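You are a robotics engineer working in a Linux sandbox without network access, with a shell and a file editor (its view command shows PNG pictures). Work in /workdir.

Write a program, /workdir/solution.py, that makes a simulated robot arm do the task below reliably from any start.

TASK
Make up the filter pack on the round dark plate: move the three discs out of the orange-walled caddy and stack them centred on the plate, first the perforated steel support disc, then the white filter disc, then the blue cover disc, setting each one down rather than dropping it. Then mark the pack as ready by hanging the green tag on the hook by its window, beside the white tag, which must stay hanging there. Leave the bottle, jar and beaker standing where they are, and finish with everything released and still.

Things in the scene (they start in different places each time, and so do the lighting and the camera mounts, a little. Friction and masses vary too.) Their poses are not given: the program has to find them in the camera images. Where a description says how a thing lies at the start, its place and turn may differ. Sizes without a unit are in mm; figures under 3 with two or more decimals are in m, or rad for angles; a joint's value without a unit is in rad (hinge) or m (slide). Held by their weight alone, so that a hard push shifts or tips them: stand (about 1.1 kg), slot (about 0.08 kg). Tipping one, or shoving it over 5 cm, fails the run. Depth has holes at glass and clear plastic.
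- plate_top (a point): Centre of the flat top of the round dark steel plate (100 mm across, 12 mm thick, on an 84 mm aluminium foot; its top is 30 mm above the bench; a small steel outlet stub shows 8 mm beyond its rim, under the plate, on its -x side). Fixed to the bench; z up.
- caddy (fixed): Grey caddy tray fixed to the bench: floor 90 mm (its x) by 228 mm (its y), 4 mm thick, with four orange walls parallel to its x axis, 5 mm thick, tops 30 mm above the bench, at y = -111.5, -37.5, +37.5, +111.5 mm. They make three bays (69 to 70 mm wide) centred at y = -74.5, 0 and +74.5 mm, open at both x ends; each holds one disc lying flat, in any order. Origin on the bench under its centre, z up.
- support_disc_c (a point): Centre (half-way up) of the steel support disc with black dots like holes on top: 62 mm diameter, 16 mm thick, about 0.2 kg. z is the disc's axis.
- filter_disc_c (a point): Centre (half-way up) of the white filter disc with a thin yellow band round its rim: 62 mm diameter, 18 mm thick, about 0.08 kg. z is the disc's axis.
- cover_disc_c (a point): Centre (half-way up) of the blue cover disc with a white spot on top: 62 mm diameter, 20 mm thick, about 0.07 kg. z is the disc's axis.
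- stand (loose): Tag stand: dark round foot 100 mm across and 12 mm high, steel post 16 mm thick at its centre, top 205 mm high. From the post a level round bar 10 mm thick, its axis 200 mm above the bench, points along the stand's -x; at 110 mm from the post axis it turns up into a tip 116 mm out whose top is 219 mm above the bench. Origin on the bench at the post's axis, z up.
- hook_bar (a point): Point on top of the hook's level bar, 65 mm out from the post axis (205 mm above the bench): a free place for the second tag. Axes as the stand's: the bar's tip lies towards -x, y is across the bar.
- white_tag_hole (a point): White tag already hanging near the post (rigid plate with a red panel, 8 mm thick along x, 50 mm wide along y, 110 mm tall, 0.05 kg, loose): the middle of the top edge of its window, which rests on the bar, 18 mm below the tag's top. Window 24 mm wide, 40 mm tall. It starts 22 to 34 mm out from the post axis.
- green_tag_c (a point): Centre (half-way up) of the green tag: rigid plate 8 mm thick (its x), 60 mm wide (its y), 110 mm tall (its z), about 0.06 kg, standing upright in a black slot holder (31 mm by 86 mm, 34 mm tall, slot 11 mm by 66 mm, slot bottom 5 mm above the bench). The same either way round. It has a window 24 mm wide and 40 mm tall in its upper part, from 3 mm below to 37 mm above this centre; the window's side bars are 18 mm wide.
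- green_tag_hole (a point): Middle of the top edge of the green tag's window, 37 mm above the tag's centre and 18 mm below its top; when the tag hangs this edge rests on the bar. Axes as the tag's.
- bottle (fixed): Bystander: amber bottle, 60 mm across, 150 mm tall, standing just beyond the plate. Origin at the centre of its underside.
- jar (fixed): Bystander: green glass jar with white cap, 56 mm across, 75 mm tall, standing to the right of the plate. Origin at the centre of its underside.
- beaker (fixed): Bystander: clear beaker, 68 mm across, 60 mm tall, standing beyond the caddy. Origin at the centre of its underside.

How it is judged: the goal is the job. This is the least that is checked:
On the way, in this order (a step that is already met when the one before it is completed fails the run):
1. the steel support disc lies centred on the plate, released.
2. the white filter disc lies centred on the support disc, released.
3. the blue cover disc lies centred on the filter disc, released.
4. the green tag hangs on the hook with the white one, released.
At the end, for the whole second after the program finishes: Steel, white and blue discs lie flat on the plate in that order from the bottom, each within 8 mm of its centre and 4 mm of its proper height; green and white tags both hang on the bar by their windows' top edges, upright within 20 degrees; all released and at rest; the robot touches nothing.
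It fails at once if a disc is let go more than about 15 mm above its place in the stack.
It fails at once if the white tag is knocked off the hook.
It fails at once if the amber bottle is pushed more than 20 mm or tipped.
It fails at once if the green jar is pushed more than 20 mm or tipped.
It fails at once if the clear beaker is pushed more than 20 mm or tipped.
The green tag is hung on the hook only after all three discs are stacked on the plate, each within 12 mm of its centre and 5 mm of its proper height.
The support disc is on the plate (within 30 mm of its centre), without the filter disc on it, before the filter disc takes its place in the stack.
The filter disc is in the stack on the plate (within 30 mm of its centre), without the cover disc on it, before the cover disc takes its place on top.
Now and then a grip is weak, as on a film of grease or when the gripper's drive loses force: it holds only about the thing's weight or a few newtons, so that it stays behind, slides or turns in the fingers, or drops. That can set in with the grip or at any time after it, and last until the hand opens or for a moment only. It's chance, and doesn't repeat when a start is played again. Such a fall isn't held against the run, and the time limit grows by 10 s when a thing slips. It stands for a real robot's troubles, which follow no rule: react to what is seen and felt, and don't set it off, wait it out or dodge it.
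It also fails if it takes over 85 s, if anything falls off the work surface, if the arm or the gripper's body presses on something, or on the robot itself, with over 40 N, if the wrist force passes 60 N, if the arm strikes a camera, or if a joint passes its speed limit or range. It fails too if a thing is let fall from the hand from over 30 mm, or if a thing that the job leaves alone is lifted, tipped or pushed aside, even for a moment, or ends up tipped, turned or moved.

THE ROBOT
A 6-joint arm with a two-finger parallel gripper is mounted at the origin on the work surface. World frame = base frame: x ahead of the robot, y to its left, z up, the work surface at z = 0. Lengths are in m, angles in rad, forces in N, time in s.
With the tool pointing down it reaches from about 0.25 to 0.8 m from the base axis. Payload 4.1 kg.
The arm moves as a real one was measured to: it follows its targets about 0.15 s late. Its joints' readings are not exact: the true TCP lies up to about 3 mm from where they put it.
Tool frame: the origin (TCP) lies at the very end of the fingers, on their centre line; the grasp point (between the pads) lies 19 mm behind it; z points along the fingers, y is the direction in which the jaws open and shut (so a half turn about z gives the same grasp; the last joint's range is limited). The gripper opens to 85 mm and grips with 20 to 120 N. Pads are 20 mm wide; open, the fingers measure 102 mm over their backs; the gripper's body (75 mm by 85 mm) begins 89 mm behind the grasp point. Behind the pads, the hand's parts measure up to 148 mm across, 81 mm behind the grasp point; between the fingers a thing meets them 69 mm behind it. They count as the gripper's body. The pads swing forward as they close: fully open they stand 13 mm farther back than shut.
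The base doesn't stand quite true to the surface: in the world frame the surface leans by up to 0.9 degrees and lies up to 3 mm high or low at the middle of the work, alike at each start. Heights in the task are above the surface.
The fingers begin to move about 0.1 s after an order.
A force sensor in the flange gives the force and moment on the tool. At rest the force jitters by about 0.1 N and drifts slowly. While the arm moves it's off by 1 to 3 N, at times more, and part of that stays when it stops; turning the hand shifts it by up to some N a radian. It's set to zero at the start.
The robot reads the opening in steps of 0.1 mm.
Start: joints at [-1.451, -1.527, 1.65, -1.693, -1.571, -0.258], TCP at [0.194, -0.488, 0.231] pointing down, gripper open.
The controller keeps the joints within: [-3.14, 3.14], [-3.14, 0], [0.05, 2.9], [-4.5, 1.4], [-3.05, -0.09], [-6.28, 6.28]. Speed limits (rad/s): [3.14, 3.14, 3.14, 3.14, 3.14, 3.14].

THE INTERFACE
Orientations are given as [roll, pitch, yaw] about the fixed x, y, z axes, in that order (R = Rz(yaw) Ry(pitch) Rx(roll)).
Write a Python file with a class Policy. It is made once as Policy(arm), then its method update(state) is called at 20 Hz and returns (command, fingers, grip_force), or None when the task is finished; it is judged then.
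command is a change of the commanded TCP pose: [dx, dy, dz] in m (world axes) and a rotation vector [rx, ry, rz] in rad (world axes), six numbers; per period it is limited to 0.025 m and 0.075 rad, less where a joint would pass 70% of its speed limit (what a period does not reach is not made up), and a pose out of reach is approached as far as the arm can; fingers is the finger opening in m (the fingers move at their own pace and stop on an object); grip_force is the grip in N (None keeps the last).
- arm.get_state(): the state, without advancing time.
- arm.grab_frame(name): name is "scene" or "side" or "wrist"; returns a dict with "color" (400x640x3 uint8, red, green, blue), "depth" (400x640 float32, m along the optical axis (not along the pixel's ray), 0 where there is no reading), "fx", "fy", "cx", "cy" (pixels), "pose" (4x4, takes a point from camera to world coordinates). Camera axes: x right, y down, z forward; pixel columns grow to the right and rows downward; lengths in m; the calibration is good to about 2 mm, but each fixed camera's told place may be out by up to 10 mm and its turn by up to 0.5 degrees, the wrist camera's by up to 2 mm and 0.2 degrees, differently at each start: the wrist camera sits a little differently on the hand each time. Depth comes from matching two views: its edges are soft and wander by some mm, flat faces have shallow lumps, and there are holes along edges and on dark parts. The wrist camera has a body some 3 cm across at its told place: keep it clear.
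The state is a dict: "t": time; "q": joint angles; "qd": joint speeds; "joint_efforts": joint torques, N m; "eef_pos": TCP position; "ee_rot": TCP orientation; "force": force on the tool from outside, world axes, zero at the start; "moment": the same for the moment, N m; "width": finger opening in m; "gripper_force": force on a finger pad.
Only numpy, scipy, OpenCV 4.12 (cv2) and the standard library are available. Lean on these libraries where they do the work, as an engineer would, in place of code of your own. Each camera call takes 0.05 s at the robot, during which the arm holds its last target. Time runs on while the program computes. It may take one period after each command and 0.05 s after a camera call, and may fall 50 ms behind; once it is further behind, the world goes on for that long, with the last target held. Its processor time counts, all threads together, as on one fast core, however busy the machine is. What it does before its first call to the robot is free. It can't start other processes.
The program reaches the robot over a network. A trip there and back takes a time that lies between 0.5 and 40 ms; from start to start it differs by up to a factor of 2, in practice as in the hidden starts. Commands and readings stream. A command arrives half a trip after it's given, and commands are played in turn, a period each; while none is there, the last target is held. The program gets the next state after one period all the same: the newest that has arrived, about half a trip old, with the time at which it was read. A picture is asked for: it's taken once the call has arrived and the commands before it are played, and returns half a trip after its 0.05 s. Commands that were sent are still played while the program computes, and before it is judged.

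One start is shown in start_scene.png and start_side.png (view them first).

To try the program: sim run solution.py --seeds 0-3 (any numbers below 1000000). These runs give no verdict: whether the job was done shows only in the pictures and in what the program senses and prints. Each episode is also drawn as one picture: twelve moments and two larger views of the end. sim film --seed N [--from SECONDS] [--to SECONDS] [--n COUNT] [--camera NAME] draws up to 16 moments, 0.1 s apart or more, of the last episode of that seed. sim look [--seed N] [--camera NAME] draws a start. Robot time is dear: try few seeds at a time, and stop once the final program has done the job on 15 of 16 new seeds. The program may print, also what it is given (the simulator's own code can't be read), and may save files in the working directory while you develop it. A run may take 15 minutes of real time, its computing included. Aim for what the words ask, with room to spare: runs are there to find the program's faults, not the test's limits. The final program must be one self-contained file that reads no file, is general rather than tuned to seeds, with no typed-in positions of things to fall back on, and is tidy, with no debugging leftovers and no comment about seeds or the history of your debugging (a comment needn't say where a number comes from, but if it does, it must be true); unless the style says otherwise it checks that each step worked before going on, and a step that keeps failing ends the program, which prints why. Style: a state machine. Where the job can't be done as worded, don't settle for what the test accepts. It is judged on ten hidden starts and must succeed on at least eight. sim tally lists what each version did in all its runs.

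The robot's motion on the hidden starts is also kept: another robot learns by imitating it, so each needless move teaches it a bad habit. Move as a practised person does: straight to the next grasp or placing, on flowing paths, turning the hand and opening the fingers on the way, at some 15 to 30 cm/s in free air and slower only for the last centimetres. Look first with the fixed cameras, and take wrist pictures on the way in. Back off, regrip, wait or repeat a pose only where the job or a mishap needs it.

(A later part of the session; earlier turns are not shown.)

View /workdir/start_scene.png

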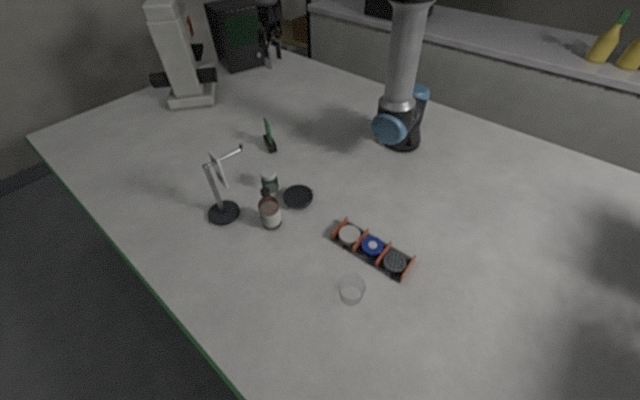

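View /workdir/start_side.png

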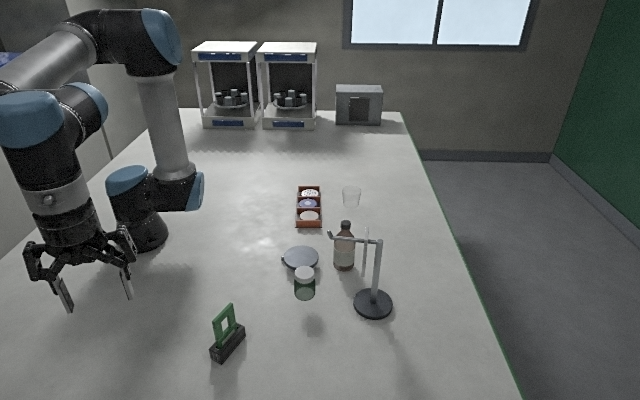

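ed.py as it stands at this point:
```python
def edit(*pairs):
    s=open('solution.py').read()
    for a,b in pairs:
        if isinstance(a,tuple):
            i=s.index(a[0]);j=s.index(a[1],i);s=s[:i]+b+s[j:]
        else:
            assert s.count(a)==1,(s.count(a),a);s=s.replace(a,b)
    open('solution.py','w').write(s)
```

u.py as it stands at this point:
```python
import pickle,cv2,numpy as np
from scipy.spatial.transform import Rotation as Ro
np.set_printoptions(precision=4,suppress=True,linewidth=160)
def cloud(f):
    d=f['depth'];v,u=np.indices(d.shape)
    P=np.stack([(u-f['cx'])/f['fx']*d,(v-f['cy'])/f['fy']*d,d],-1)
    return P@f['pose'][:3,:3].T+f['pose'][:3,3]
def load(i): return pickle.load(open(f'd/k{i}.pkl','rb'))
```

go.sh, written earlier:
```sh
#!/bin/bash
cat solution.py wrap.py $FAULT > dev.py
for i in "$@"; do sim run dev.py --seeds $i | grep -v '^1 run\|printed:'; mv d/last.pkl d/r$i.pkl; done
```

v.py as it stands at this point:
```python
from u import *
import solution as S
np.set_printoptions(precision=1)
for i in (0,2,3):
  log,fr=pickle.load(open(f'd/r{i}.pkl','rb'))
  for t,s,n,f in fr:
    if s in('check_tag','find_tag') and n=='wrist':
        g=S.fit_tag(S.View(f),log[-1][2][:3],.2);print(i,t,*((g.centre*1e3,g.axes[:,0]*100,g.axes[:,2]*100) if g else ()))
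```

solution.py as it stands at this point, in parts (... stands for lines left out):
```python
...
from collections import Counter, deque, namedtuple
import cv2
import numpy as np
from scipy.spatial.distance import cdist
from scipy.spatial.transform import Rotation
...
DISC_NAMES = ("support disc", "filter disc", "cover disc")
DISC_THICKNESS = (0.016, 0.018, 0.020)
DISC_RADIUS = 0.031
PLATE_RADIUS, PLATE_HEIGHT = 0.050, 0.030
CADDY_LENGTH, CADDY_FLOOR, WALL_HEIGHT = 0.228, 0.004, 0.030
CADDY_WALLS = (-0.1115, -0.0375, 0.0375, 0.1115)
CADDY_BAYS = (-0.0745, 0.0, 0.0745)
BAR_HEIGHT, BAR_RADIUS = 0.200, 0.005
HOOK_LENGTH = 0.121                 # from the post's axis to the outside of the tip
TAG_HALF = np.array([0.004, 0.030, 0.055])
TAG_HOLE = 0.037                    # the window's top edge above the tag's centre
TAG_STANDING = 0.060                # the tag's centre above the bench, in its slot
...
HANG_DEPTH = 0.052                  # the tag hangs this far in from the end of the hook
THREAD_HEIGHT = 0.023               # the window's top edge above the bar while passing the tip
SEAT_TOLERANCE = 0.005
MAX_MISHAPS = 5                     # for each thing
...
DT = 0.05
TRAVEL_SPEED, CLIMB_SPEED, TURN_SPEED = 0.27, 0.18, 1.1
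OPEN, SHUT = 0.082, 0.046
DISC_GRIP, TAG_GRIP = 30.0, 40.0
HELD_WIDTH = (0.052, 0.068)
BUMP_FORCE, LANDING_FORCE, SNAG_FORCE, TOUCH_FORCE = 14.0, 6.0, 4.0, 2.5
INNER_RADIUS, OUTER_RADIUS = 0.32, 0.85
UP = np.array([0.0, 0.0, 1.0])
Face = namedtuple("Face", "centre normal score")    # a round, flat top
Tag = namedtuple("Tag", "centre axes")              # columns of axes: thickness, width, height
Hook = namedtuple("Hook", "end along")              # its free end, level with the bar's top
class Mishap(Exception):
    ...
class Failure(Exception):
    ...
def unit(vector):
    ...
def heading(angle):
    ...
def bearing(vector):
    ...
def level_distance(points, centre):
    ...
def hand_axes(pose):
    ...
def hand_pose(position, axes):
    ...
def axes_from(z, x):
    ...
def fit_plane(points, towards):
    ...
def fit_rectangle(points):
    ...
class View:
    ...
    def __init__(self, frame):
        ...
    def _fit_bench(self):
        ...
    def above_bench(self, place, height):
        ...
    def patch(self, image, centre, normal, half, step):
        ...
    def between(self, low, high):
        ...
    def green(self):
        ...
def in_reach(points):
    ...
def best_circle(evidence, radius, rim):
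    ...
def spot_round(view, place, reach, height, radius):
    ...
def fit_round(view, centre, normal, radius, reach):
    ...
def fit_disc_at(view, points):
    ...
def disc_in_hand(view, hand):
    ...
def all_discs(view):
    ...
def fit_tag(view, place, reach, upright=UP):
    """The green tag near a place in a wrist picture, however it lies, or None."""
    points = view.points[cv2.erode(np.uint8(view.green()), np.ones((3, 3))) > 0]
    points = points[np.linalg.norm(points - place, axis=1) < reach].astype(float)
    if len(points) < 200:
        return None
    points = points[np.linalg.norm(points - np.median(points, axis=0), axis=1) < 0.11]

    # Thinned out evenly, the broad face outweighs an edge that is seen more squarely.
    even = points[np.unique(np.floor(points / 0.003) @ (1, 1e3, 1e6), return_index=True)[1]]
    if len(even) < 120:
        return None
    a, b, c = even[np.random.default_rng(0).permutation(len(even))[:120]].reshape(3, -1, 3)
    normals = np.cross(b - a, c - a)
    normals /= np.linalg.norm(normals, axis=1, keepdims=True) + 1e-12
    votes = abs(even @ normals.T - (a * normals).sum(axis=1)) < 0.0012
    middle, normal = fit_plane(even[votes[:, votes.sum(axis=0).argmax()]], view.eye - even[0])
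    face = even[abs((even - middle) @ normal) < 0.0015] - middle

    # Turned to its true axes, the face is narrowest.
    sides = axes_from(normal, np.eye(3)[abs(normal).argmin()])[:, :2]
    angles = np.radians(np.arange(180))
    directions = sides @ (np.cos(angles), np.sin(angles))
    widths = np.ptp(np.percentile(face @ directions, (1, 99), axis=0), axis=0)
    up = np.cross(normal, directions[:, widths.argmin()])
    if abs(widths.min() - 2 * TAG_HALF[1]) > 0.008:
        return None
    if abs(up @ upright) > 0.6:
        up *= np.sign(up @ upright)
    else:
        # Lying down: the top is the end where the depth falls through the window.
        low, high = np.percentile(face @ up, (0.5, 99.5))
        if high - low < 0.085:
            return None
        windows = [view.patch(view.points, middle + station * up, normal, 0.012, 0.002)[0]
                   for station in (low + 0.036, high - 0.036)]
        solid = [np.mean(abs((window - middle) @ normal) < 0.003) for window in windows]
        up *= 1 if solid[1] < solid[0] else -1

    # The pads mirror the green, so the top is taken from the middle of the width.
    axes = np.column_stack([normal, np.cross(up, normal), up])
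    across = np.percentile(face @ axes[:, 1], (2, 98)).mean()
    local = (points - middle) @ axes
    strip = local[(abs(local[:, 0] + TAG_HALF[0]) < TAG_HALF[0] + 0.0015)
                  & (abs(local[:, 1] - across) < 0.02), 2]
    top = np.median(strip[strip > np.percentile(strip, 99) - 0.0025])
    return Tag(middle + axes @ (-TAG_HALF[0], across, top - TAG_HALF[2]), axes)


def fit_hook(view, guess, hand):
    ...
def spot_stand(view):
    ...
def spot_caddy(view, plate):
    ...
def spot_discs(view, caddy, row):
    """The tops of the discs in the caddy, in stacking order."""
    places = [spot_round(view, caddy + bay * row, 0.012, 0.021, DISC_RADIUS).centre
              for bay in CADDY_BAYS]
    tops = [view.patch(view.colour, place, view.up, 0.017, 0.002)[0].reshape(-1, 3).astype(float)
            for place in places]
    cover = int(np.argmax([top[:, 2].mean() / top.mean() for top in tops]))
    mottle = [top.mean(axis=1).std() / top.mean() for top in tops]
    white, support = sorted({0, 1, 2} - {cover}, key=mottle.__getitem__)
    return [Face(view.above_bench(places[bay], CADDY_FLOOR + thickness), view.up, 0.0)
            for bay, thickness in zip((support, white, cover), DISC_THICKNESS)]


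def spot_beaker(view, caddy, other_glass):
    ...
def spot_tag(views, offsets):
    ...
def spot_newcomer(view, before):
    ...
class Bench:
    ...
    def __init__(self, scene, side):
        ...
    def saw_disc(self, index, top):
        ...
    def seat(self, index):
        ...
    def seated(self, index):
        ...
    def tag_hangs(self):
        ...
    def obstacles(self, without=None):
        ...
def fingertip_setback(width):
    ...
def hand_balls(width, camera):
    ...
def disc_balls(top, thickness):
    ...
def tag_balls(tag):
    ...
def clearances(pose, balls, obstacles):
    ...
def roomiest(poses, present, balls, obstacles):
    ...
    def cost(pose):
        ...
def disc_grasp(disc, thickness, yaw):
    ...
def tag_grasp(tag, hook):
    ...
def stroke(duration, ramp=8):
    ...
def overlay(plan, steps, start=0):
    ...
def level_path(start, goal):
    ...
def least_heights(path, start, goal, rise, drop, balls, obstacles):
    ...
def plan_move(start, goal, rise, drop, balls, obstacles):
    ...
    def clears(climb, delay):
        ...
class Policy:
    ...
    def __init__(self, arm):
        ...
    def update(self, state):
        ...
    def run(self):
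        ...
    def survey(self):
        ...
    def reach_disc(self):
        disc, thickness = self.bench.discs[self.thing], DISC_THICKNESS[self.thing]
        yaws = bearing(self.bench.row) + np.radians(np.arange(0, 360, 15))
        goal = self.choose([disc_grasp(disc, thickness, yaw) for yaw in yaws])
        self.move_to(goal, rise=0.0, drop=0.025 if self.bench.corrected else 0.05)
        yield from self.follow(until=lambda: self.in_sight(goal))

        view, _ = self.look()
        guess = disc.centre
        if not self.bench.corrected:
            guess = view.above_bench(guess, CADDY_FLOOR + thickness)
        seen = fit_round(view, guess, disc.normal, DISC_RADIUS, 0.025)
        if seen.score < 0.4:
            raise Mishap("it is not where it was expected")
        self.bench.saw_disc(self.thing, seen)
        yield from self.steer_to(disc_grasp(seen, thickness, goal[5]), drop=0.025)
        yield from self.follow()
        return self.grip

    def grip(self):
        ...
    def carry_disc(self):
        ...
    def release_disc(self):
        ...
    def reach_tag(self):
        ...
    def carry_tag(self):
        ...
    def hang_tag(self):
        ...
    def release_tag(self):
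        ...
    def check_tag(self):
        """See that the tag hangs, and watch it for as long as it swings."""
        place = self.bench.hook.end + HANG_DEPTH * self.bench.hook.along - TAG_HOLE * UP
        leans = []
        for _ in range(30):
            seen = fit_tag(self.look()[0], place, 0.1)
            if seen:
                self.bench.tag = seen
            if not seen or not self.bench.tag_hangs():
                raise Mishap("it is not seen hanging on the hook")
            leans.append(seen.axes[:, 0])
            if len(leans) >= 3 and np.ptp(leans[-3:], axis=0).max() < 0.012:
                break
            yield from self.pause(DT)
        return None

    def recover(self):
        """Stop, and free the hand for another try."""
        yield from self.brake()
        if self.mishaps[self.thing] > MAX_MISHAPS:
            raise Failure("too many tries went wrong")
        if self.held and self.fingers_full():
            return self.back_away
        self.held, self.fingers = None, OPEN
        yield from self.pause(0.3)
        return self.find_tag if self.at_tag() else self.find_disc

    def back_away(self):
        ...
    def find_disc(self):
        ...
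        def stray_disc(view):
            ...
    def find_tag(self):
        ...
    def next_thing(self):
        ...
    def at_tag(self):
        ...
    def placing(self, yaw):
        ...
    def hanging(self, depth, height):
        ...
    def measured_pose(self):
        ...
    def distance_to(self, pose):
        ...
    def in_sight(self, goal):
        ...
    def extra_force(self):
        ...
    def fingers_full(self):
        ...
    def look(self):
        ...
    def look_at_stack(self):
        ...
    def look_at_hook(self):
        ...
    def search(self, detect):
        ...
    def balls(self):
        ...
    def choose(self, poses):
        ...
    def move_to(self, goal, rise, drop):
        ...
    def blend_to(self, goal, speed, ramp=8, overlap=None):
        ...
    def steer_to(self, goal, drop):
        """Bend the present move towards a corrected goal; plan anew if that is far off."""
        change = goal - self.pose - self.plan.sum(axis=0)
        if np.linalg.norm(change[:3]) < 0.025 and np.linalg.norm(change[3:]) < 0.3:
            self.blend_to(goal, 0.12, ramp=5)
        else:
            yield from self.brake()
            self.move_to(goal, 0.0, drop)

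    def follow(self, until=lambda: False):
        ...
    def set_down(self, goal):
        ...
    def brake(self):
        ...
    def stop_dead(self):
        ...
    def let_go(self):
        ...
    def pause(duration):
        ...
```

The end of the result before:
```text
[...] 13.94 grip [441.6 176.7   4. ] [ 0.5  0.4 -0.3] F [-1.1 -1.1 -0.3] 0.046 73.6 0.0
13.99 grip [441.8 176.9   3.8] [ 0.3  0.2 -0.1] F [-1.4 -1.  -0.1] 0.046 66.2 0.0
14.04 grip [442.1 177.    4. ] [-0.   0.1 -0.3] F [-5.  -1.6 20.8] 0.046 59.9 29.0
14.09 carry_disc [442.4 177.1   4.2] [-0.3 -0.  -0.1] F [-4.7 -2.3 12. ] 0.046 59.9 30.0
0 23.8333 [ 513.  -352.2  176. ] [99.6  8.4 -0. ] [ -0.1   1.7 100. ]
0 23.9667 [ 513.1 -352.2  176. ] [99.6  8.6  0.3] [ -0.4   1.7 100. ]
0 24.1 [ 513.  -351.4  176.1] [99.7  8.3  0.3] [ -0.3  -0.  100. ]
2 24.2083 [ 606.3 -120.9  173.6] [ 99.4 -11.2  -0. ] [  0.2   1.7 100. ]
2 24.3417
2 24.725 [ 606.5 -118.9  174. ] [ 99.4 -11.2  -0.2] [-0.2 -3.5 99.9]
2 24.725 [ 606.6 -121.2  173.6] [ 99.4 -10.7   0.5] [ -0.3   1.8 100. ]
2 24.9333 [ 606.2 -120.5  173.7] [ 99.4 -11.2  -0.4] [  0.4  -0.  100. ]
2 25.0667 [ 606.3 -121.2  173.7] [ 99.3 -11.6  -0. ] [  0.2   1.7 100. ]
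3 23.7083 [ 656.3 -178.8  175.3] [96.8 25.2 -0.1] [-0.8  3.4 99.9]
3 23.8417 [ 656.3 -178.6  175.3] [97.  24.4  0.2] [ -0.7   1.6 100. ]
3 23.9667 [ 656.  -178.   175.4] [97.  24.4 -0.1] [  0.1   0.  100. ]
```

```bash
cd /workdir; python3 - <<'E'
from ed import edit
edit(
(("    places = [spot_round(view, caddy + bay","    tops = [view.patch"),'''    points = view.between(0.015, 0.028)
    across = np.cross(row, UP)
    places = []
    for bay in CADDY_BAYS:
        offsets = points - (caddy + bay * row)
        inside = (abs(offsets @ row) < 0.02) & (abs(offsets @ across) < 0.055)
        if not inside.any():
            raise Failure("a bay of the caddy is empty")
        places.append(caddy + bay * row + np.mean(offsets[inside] @ across) * across + 0.022 * UP)
'''),
("    a, b, c = even[np.random.default_rng(0).permutation(len(even))[:120]].reshape(3, -1, 3)\n    normals = np.cross(b - a, c - a)\n",
 "    a = even[np.random.default_rng(0).permutation(len(even))[:120]]\n    normals = np.cross(np.roll(a, 1, axis=0) - a, np.roll(a, 2, axis=0) - a)\n"),
("drop=0.025 if self.bench.corrected else 0.05)","drop=0.035 if self.bench.corrected else 0.055)"),
('''        if np.linalg.norm(change[:3]) < 0.025 and np.linalg.norm(change[3:]) < 0.3:''','''        leeway = np.clip(0.004 * (len(self.plan) - 5), 0.005, 0.025)
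        if np.linalg.norm(change[:3]) < leeway and np.linalg.norm(change[3:]) < 0.3:'''),
("plan anew if that is far off","plan anew if it is too late"),
(("        leans = []\n","    def recover"),'''        leans, misses = [], 0
        while len(leans) < 3 or np.ptp(leans[-3:], axis=0).max() > 0.02:
            seen = fit_tag(self.look()[0], place, 0.075)
            if seen:
                self.bench.tag = seen
            if seen and self.bench.tag_hangs():
                leans.append(seen.axes[:, 0])
            else:
                misses += 1
            if misses > len(leans) + 2:
                raise Mishap("it is not seen hanging on the hook")
            if len(leans) > 60:
                raise Failure("it does not come to rest")
            yield from self.pause(DT)
        return None

'''),
)
E
sed -i 's/log\[-1\]\[2\]\[:3\],.2)/log[-1][2][:3]-[0,0,.077],.075)/' v.py; python3 v.py
cat > v2.py <<'E'
from u import *
import solution as S,sys
np.set_printoptions(precision=1)
for i in sys.argv[1:]:
  log,fr=pickle.load(open(f'd/r{i}.pkl','rb'));V=S.View(fr[1][3]);b=S.Bench(V,S.View(fr[2][3]))
  g=[log[k][2][:3] for k in range(1,len(log)) if log[k][0]=='grip'!=log[k-1][0]][:3]
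  T=[V.patch(V.colour,d.centre,V.up,.017,.002)[0].reshape(-1,3).astype(float) for d in b.discs]
  print(i,*[(a-d.centre)[:2]*1e3 for a,d in zip(g,b.discs)],[round(float(t.mean(1).std()/t.mean()),3) for t in T],[round(float(t[:,2].mean()/t.mean()),2) for t in T])
E
python3 v2.py 0 1 2 3
cat > fault.py <<'E'
def fault(s,st,r):
    d=s.__dict__
    if s.cur!=d.get('prev'): d['prev']=s.cur;d['t0']=st['t']
    L=DROPS.get(s.thing)
    if s.cur.startswith('carry') and L and st['t']-d['t0']>=L[0]: L.pop(0);d['until']=st['t']+.22;print('  INJECT',s.thing,round(st['t'],1))
    if st['t']<d.get('until',0): return r[0],.066,r[2]
    return r
E
(cat fault.py; echo 'DROPS={0:[.5],1:[1.0],2:[1.25],3:[.45]}')>f.py; FAULT=f.py ./go.sh 4 6
```

```text
0 23.8333 [ 513.  -352.2  176. ] [99.6  8.5  0.1] [ -0.2   1.7 100. ]
0 23.9667 [ 513.1 -352.2  176. ] [99.6  8.6  0.3] [ -0.4   1.7 100. ]
0 24.1 [ 513.  -351.4  176.1] [99.7  8.2  0.1] [ -0.1  -0.  100. ]
2 24.2083 [ 606.3 -120.9  173.6] [ 99.4 -11.3  -0.1] [  0.3   1.7 100. ]
2 24.3417
2 24.725 [ 606.5 -118.9  174. ] [ 99.4 -11.1  -0.1] [-0.3 -3.5 99.9]
2 24.725 [ 606.6 -121.2  173.6] [ 99.4 -10.7   0.5] [ -0.3   1.8 100. ]
2 24.9333 [ 606.3 -120.5  173.7] [ 99.4 -11.   -0.2] [  0.2  -0.  100. ]
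2 25.0667 [ 606.3 -121.2  173.7] [ 99.3 -11.7  -0.1] [  0.3   1.7 100. ]
3 23.7083 [ 656.3 -178.8  175.3] [96.8 25.1  0. ] [-0.9  3.4 99.9]
3 23.8417 [ 656.3 -178.6  175.3] [97.  24.3  0.4] [ -0.8   1.6 100. ]
3 23.9667 [ 656.  -178.   175.4] [97.  24.4 -0.1] [  0.1   0.  100. ]
0 [1.  0.5] [ 4.2 -0.7] [1.4 2.4] [0.057, 0.013, 0.269] [1.01, 0.98, 1.18]
1 [-2.4 -2.2] [-4.3 -0.5] [-3.5  1.3] [0.079, 0.017, 0.292] [1.02, 0.98, 1.23]
2 [ 4.9 -3.3] [ 4.1 -2.1] [ 5.2 -3.4] [0.077, 0.016, 0.319] [0.98, 0.99, 1.18]
3 [-2.5 -1.2] [-1.7  1.3] [-2.4  1.2] [0.057, 0.012, 0.33] [0.98, 0.96, 1.17]
seed 4: stopped at 38.02 s: the arm or the gripper's body pressed on something with over 40 N (gripper body on stand_c1) (38.02 s)
  peaks (forces smoothed over 0.04 s; joint_speed as a share of its limit): {'wrist_N': 53.54, 'joint_speed': 0.52}
     steer reach_disc 11 [ 3.9  0.9 -3.9] [0. 0. 0.]
      INJECT 0 4.8
    5.3 s, support disc: it slipped out of the fingers
     steer reach_disc 10 [1.1 3.1 0. ] [ 3.2  0.2 -5.5]
     steer carry_disc 10 [-0.8 -2.3  1.5] [ 0. -0.  0.] [  0.1  -0.  -18.4] 0.83
     seat 0 [ 0.6 -0.6 -0.3] 0.94 Fz 8.7 yaw -141
     steer reach_disc 10 [-2.4 -0.6  0. ] [0. 0. 0.]
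      INJECT 1 13.9
     steer carry_disc 13 [ 0.  -0.4  0.5] [0. 0. 0.] [ -0.9  -0.3 -20.3] 0.83
    14.4 s, filter disc: it slipped out of the fingers
     steer reach_disc 31 [ 3.4 -0.1  2.4] [-3.4  2.3 -2. ]
     steer carry_disc 30 [-1.5 -0.9 -0.6] [0. 0. 0.] [ -0.  -0. -21.] 0.0
    17.2 s, filter disc: it does not lie centred on the stack
     steer reach_disc 23 [ 0.6 -0.   0.1] [ 0. -0.  0.]
     steer carry_disc 15 [2.1 0.3 1.1] [-0.  0.  0.] [ -0.3  -0.1 -20.5] 0.83
     seat 1 [ 0.6  0.6 -0. ] 0.95 Fz 9.7 yaw -71
     steer reach_disc 10 [-0.9  1.5  0.1] [-0.  0.  0.]
      INJECT 2 27.2
     steer carry_disc 12 [-0.6 -1.8  0.1] [ 0. -0.  0.] [  0.   0. -23.] 0.0
    27.7 s, cover disc: it slipped out of the fingers
     steer reach_disc 11 [-0.   0.9  0. ] [ 0. -0.  0.]
     steer carry_disc 14 [-1.2  0.7  0.5] [ 0. -0.  0.] [ -0.3  -0.6 -22.6] 0.83
     seat 2 [ 0.   0.6 -0. ] 0.94 Fz 9.0 yaw -101
     steer reach_tag 12 [ 1.  -2.9  0.3] [-0.  0.  5.]
      INJECT 3 35.4
     hook True [ -2.3 -10.1   1. ] 4.4 held [-5.8 50.4 83.9] [ 12.7  45.7 -88.1] [ 98.9 -13.1   7.5]
    35.9 s, green tag: it slipped out of the fingers
seed 4 drawn, picture: /workdir/pics/film_15_4.png
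seed 6: ran (51.34 s, 0.09 s of it while the program computed)
  peaks (forces smoothed over 0.04 s; joint_speed as a share of its limit): {'wrist_N': 13.66, 'joint_speed': 0.48}
     steer reach_disc 11 [-9.6  2.1 -0.5] [-0. -0. -0.]
    5.3 s, support disc: it slipped out of the fingers
     steer reach_disc 19 [ 0. -0. -0.] [0. 0. 0.]
      INJECT 0 7.7
    8.2 s, support disc: it slipped out of the fingers
     steer reach_disc 10 [ 0.6  3.8 -0.7] [-0.1 -0.8 -0.1]
     steer carry_disc 10 [ 2.6 -4.9  1.1] [-0.  0.  0.] [ -0.4   0.6 -18.6] 0.82
     seat 0 [ 0.6 -0.  -0. ] 0.95 Fz 8.0 yaw -97
     steer reach_disc 9 [ 0.6 -3.   0.2] [0. 0. 0.]
      INJECT 1 18.2
    18.7 s, filter disc: it slipped out of the fingers
     steer reach_disc 18 [0.9 0.  0.2] [0. 0. 0.]
     steer carry_disc 9 [-0.5 -1.   0. ] [0. 0. 0.] [ -0.2   0.3 -20.9] 0.83
     seat 1 [0.6 0.  0.2] 0.95 Fz 10.1 yaw -127
     steer reach_disc 9 [-0.  -3.9  0.1] [ 0. -0.  0.]
      INJECT 2 28.1
     steer carry_disc 12 [1.2 0.6 0.1] [ 0. -0.  0.] [  0.  -0. -23.] 0.0
    28.7 s, cover disc: it slipped out of the fingers
     steer reach_disc 16 [0.9 0.6 0.4] [0. 0. 0.]
     steer carry_disc 12 [-0.6 -0.3  0. ] [0. 0. 0.] [ -0.3   0.1 -22.9] 0.83
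     seat 2 [-0.  0.  0.] 0.94 Fz 8.2 yaw -97
     steer reach_tag 12 [-1.  -7.1  1. ] [0.  0.  8.5]
      INJECT 3 37.8
    38.3 s, green tag: it slipped out of the fingers
     steer reach_tag 12 [-23.   -4.   -1.9] [ 0.3 -0.5 -0.8]
     hook True [ -4.1 -11.4  -0.4] 2.0 held [ 15.5  -0.2 -13.4] [ 71.1  -0.3 -70.3] [-70.3   0.4 -71.1]
     hole [50.8 -0.5 -1.2]
    The pack is stacked and the green tag hangs on the hook.
    survey@0.0 reach_disc@0.3 grip@4.5 carry_disc@4.9 recover@5.3 find_disc@5.7 reach_disc@5.7 grip@6.8 carry_disc@7.2 recover@8.2 find_disc@8.6 reach_disc@9.7 grip@11.3 carry_disc@11.7 release_disc@14.1 reach_disc@14.3 grip@16.9 carry_disc@17.2 recover@18.7 find_disc@19.2 reach_disc@20.2 grip@21.9 carry_disc@22.2 release_disc@24.2 reach_disc@24.4 grip@26.5 carry_disc@26.9 recover@28.7 find_disc@29.2 reach_disc@30.1 grip@31.8 carry_disc@32.2 release_disc@34.0 reach_tag@34.2 grip@37.0 carry_tag@37.3 recover@38.3 find_tag@38.7 reach_tag@38.7 grip@42.5 carry_tag@42.9 hang_tag@46.5 release_tag@48.4 check_tag@49.4
seed 6 drawn, picture: /workdir/pics/film_16_6.png
mv: cannot stat 'd/last.pkl': No such file or directory
```

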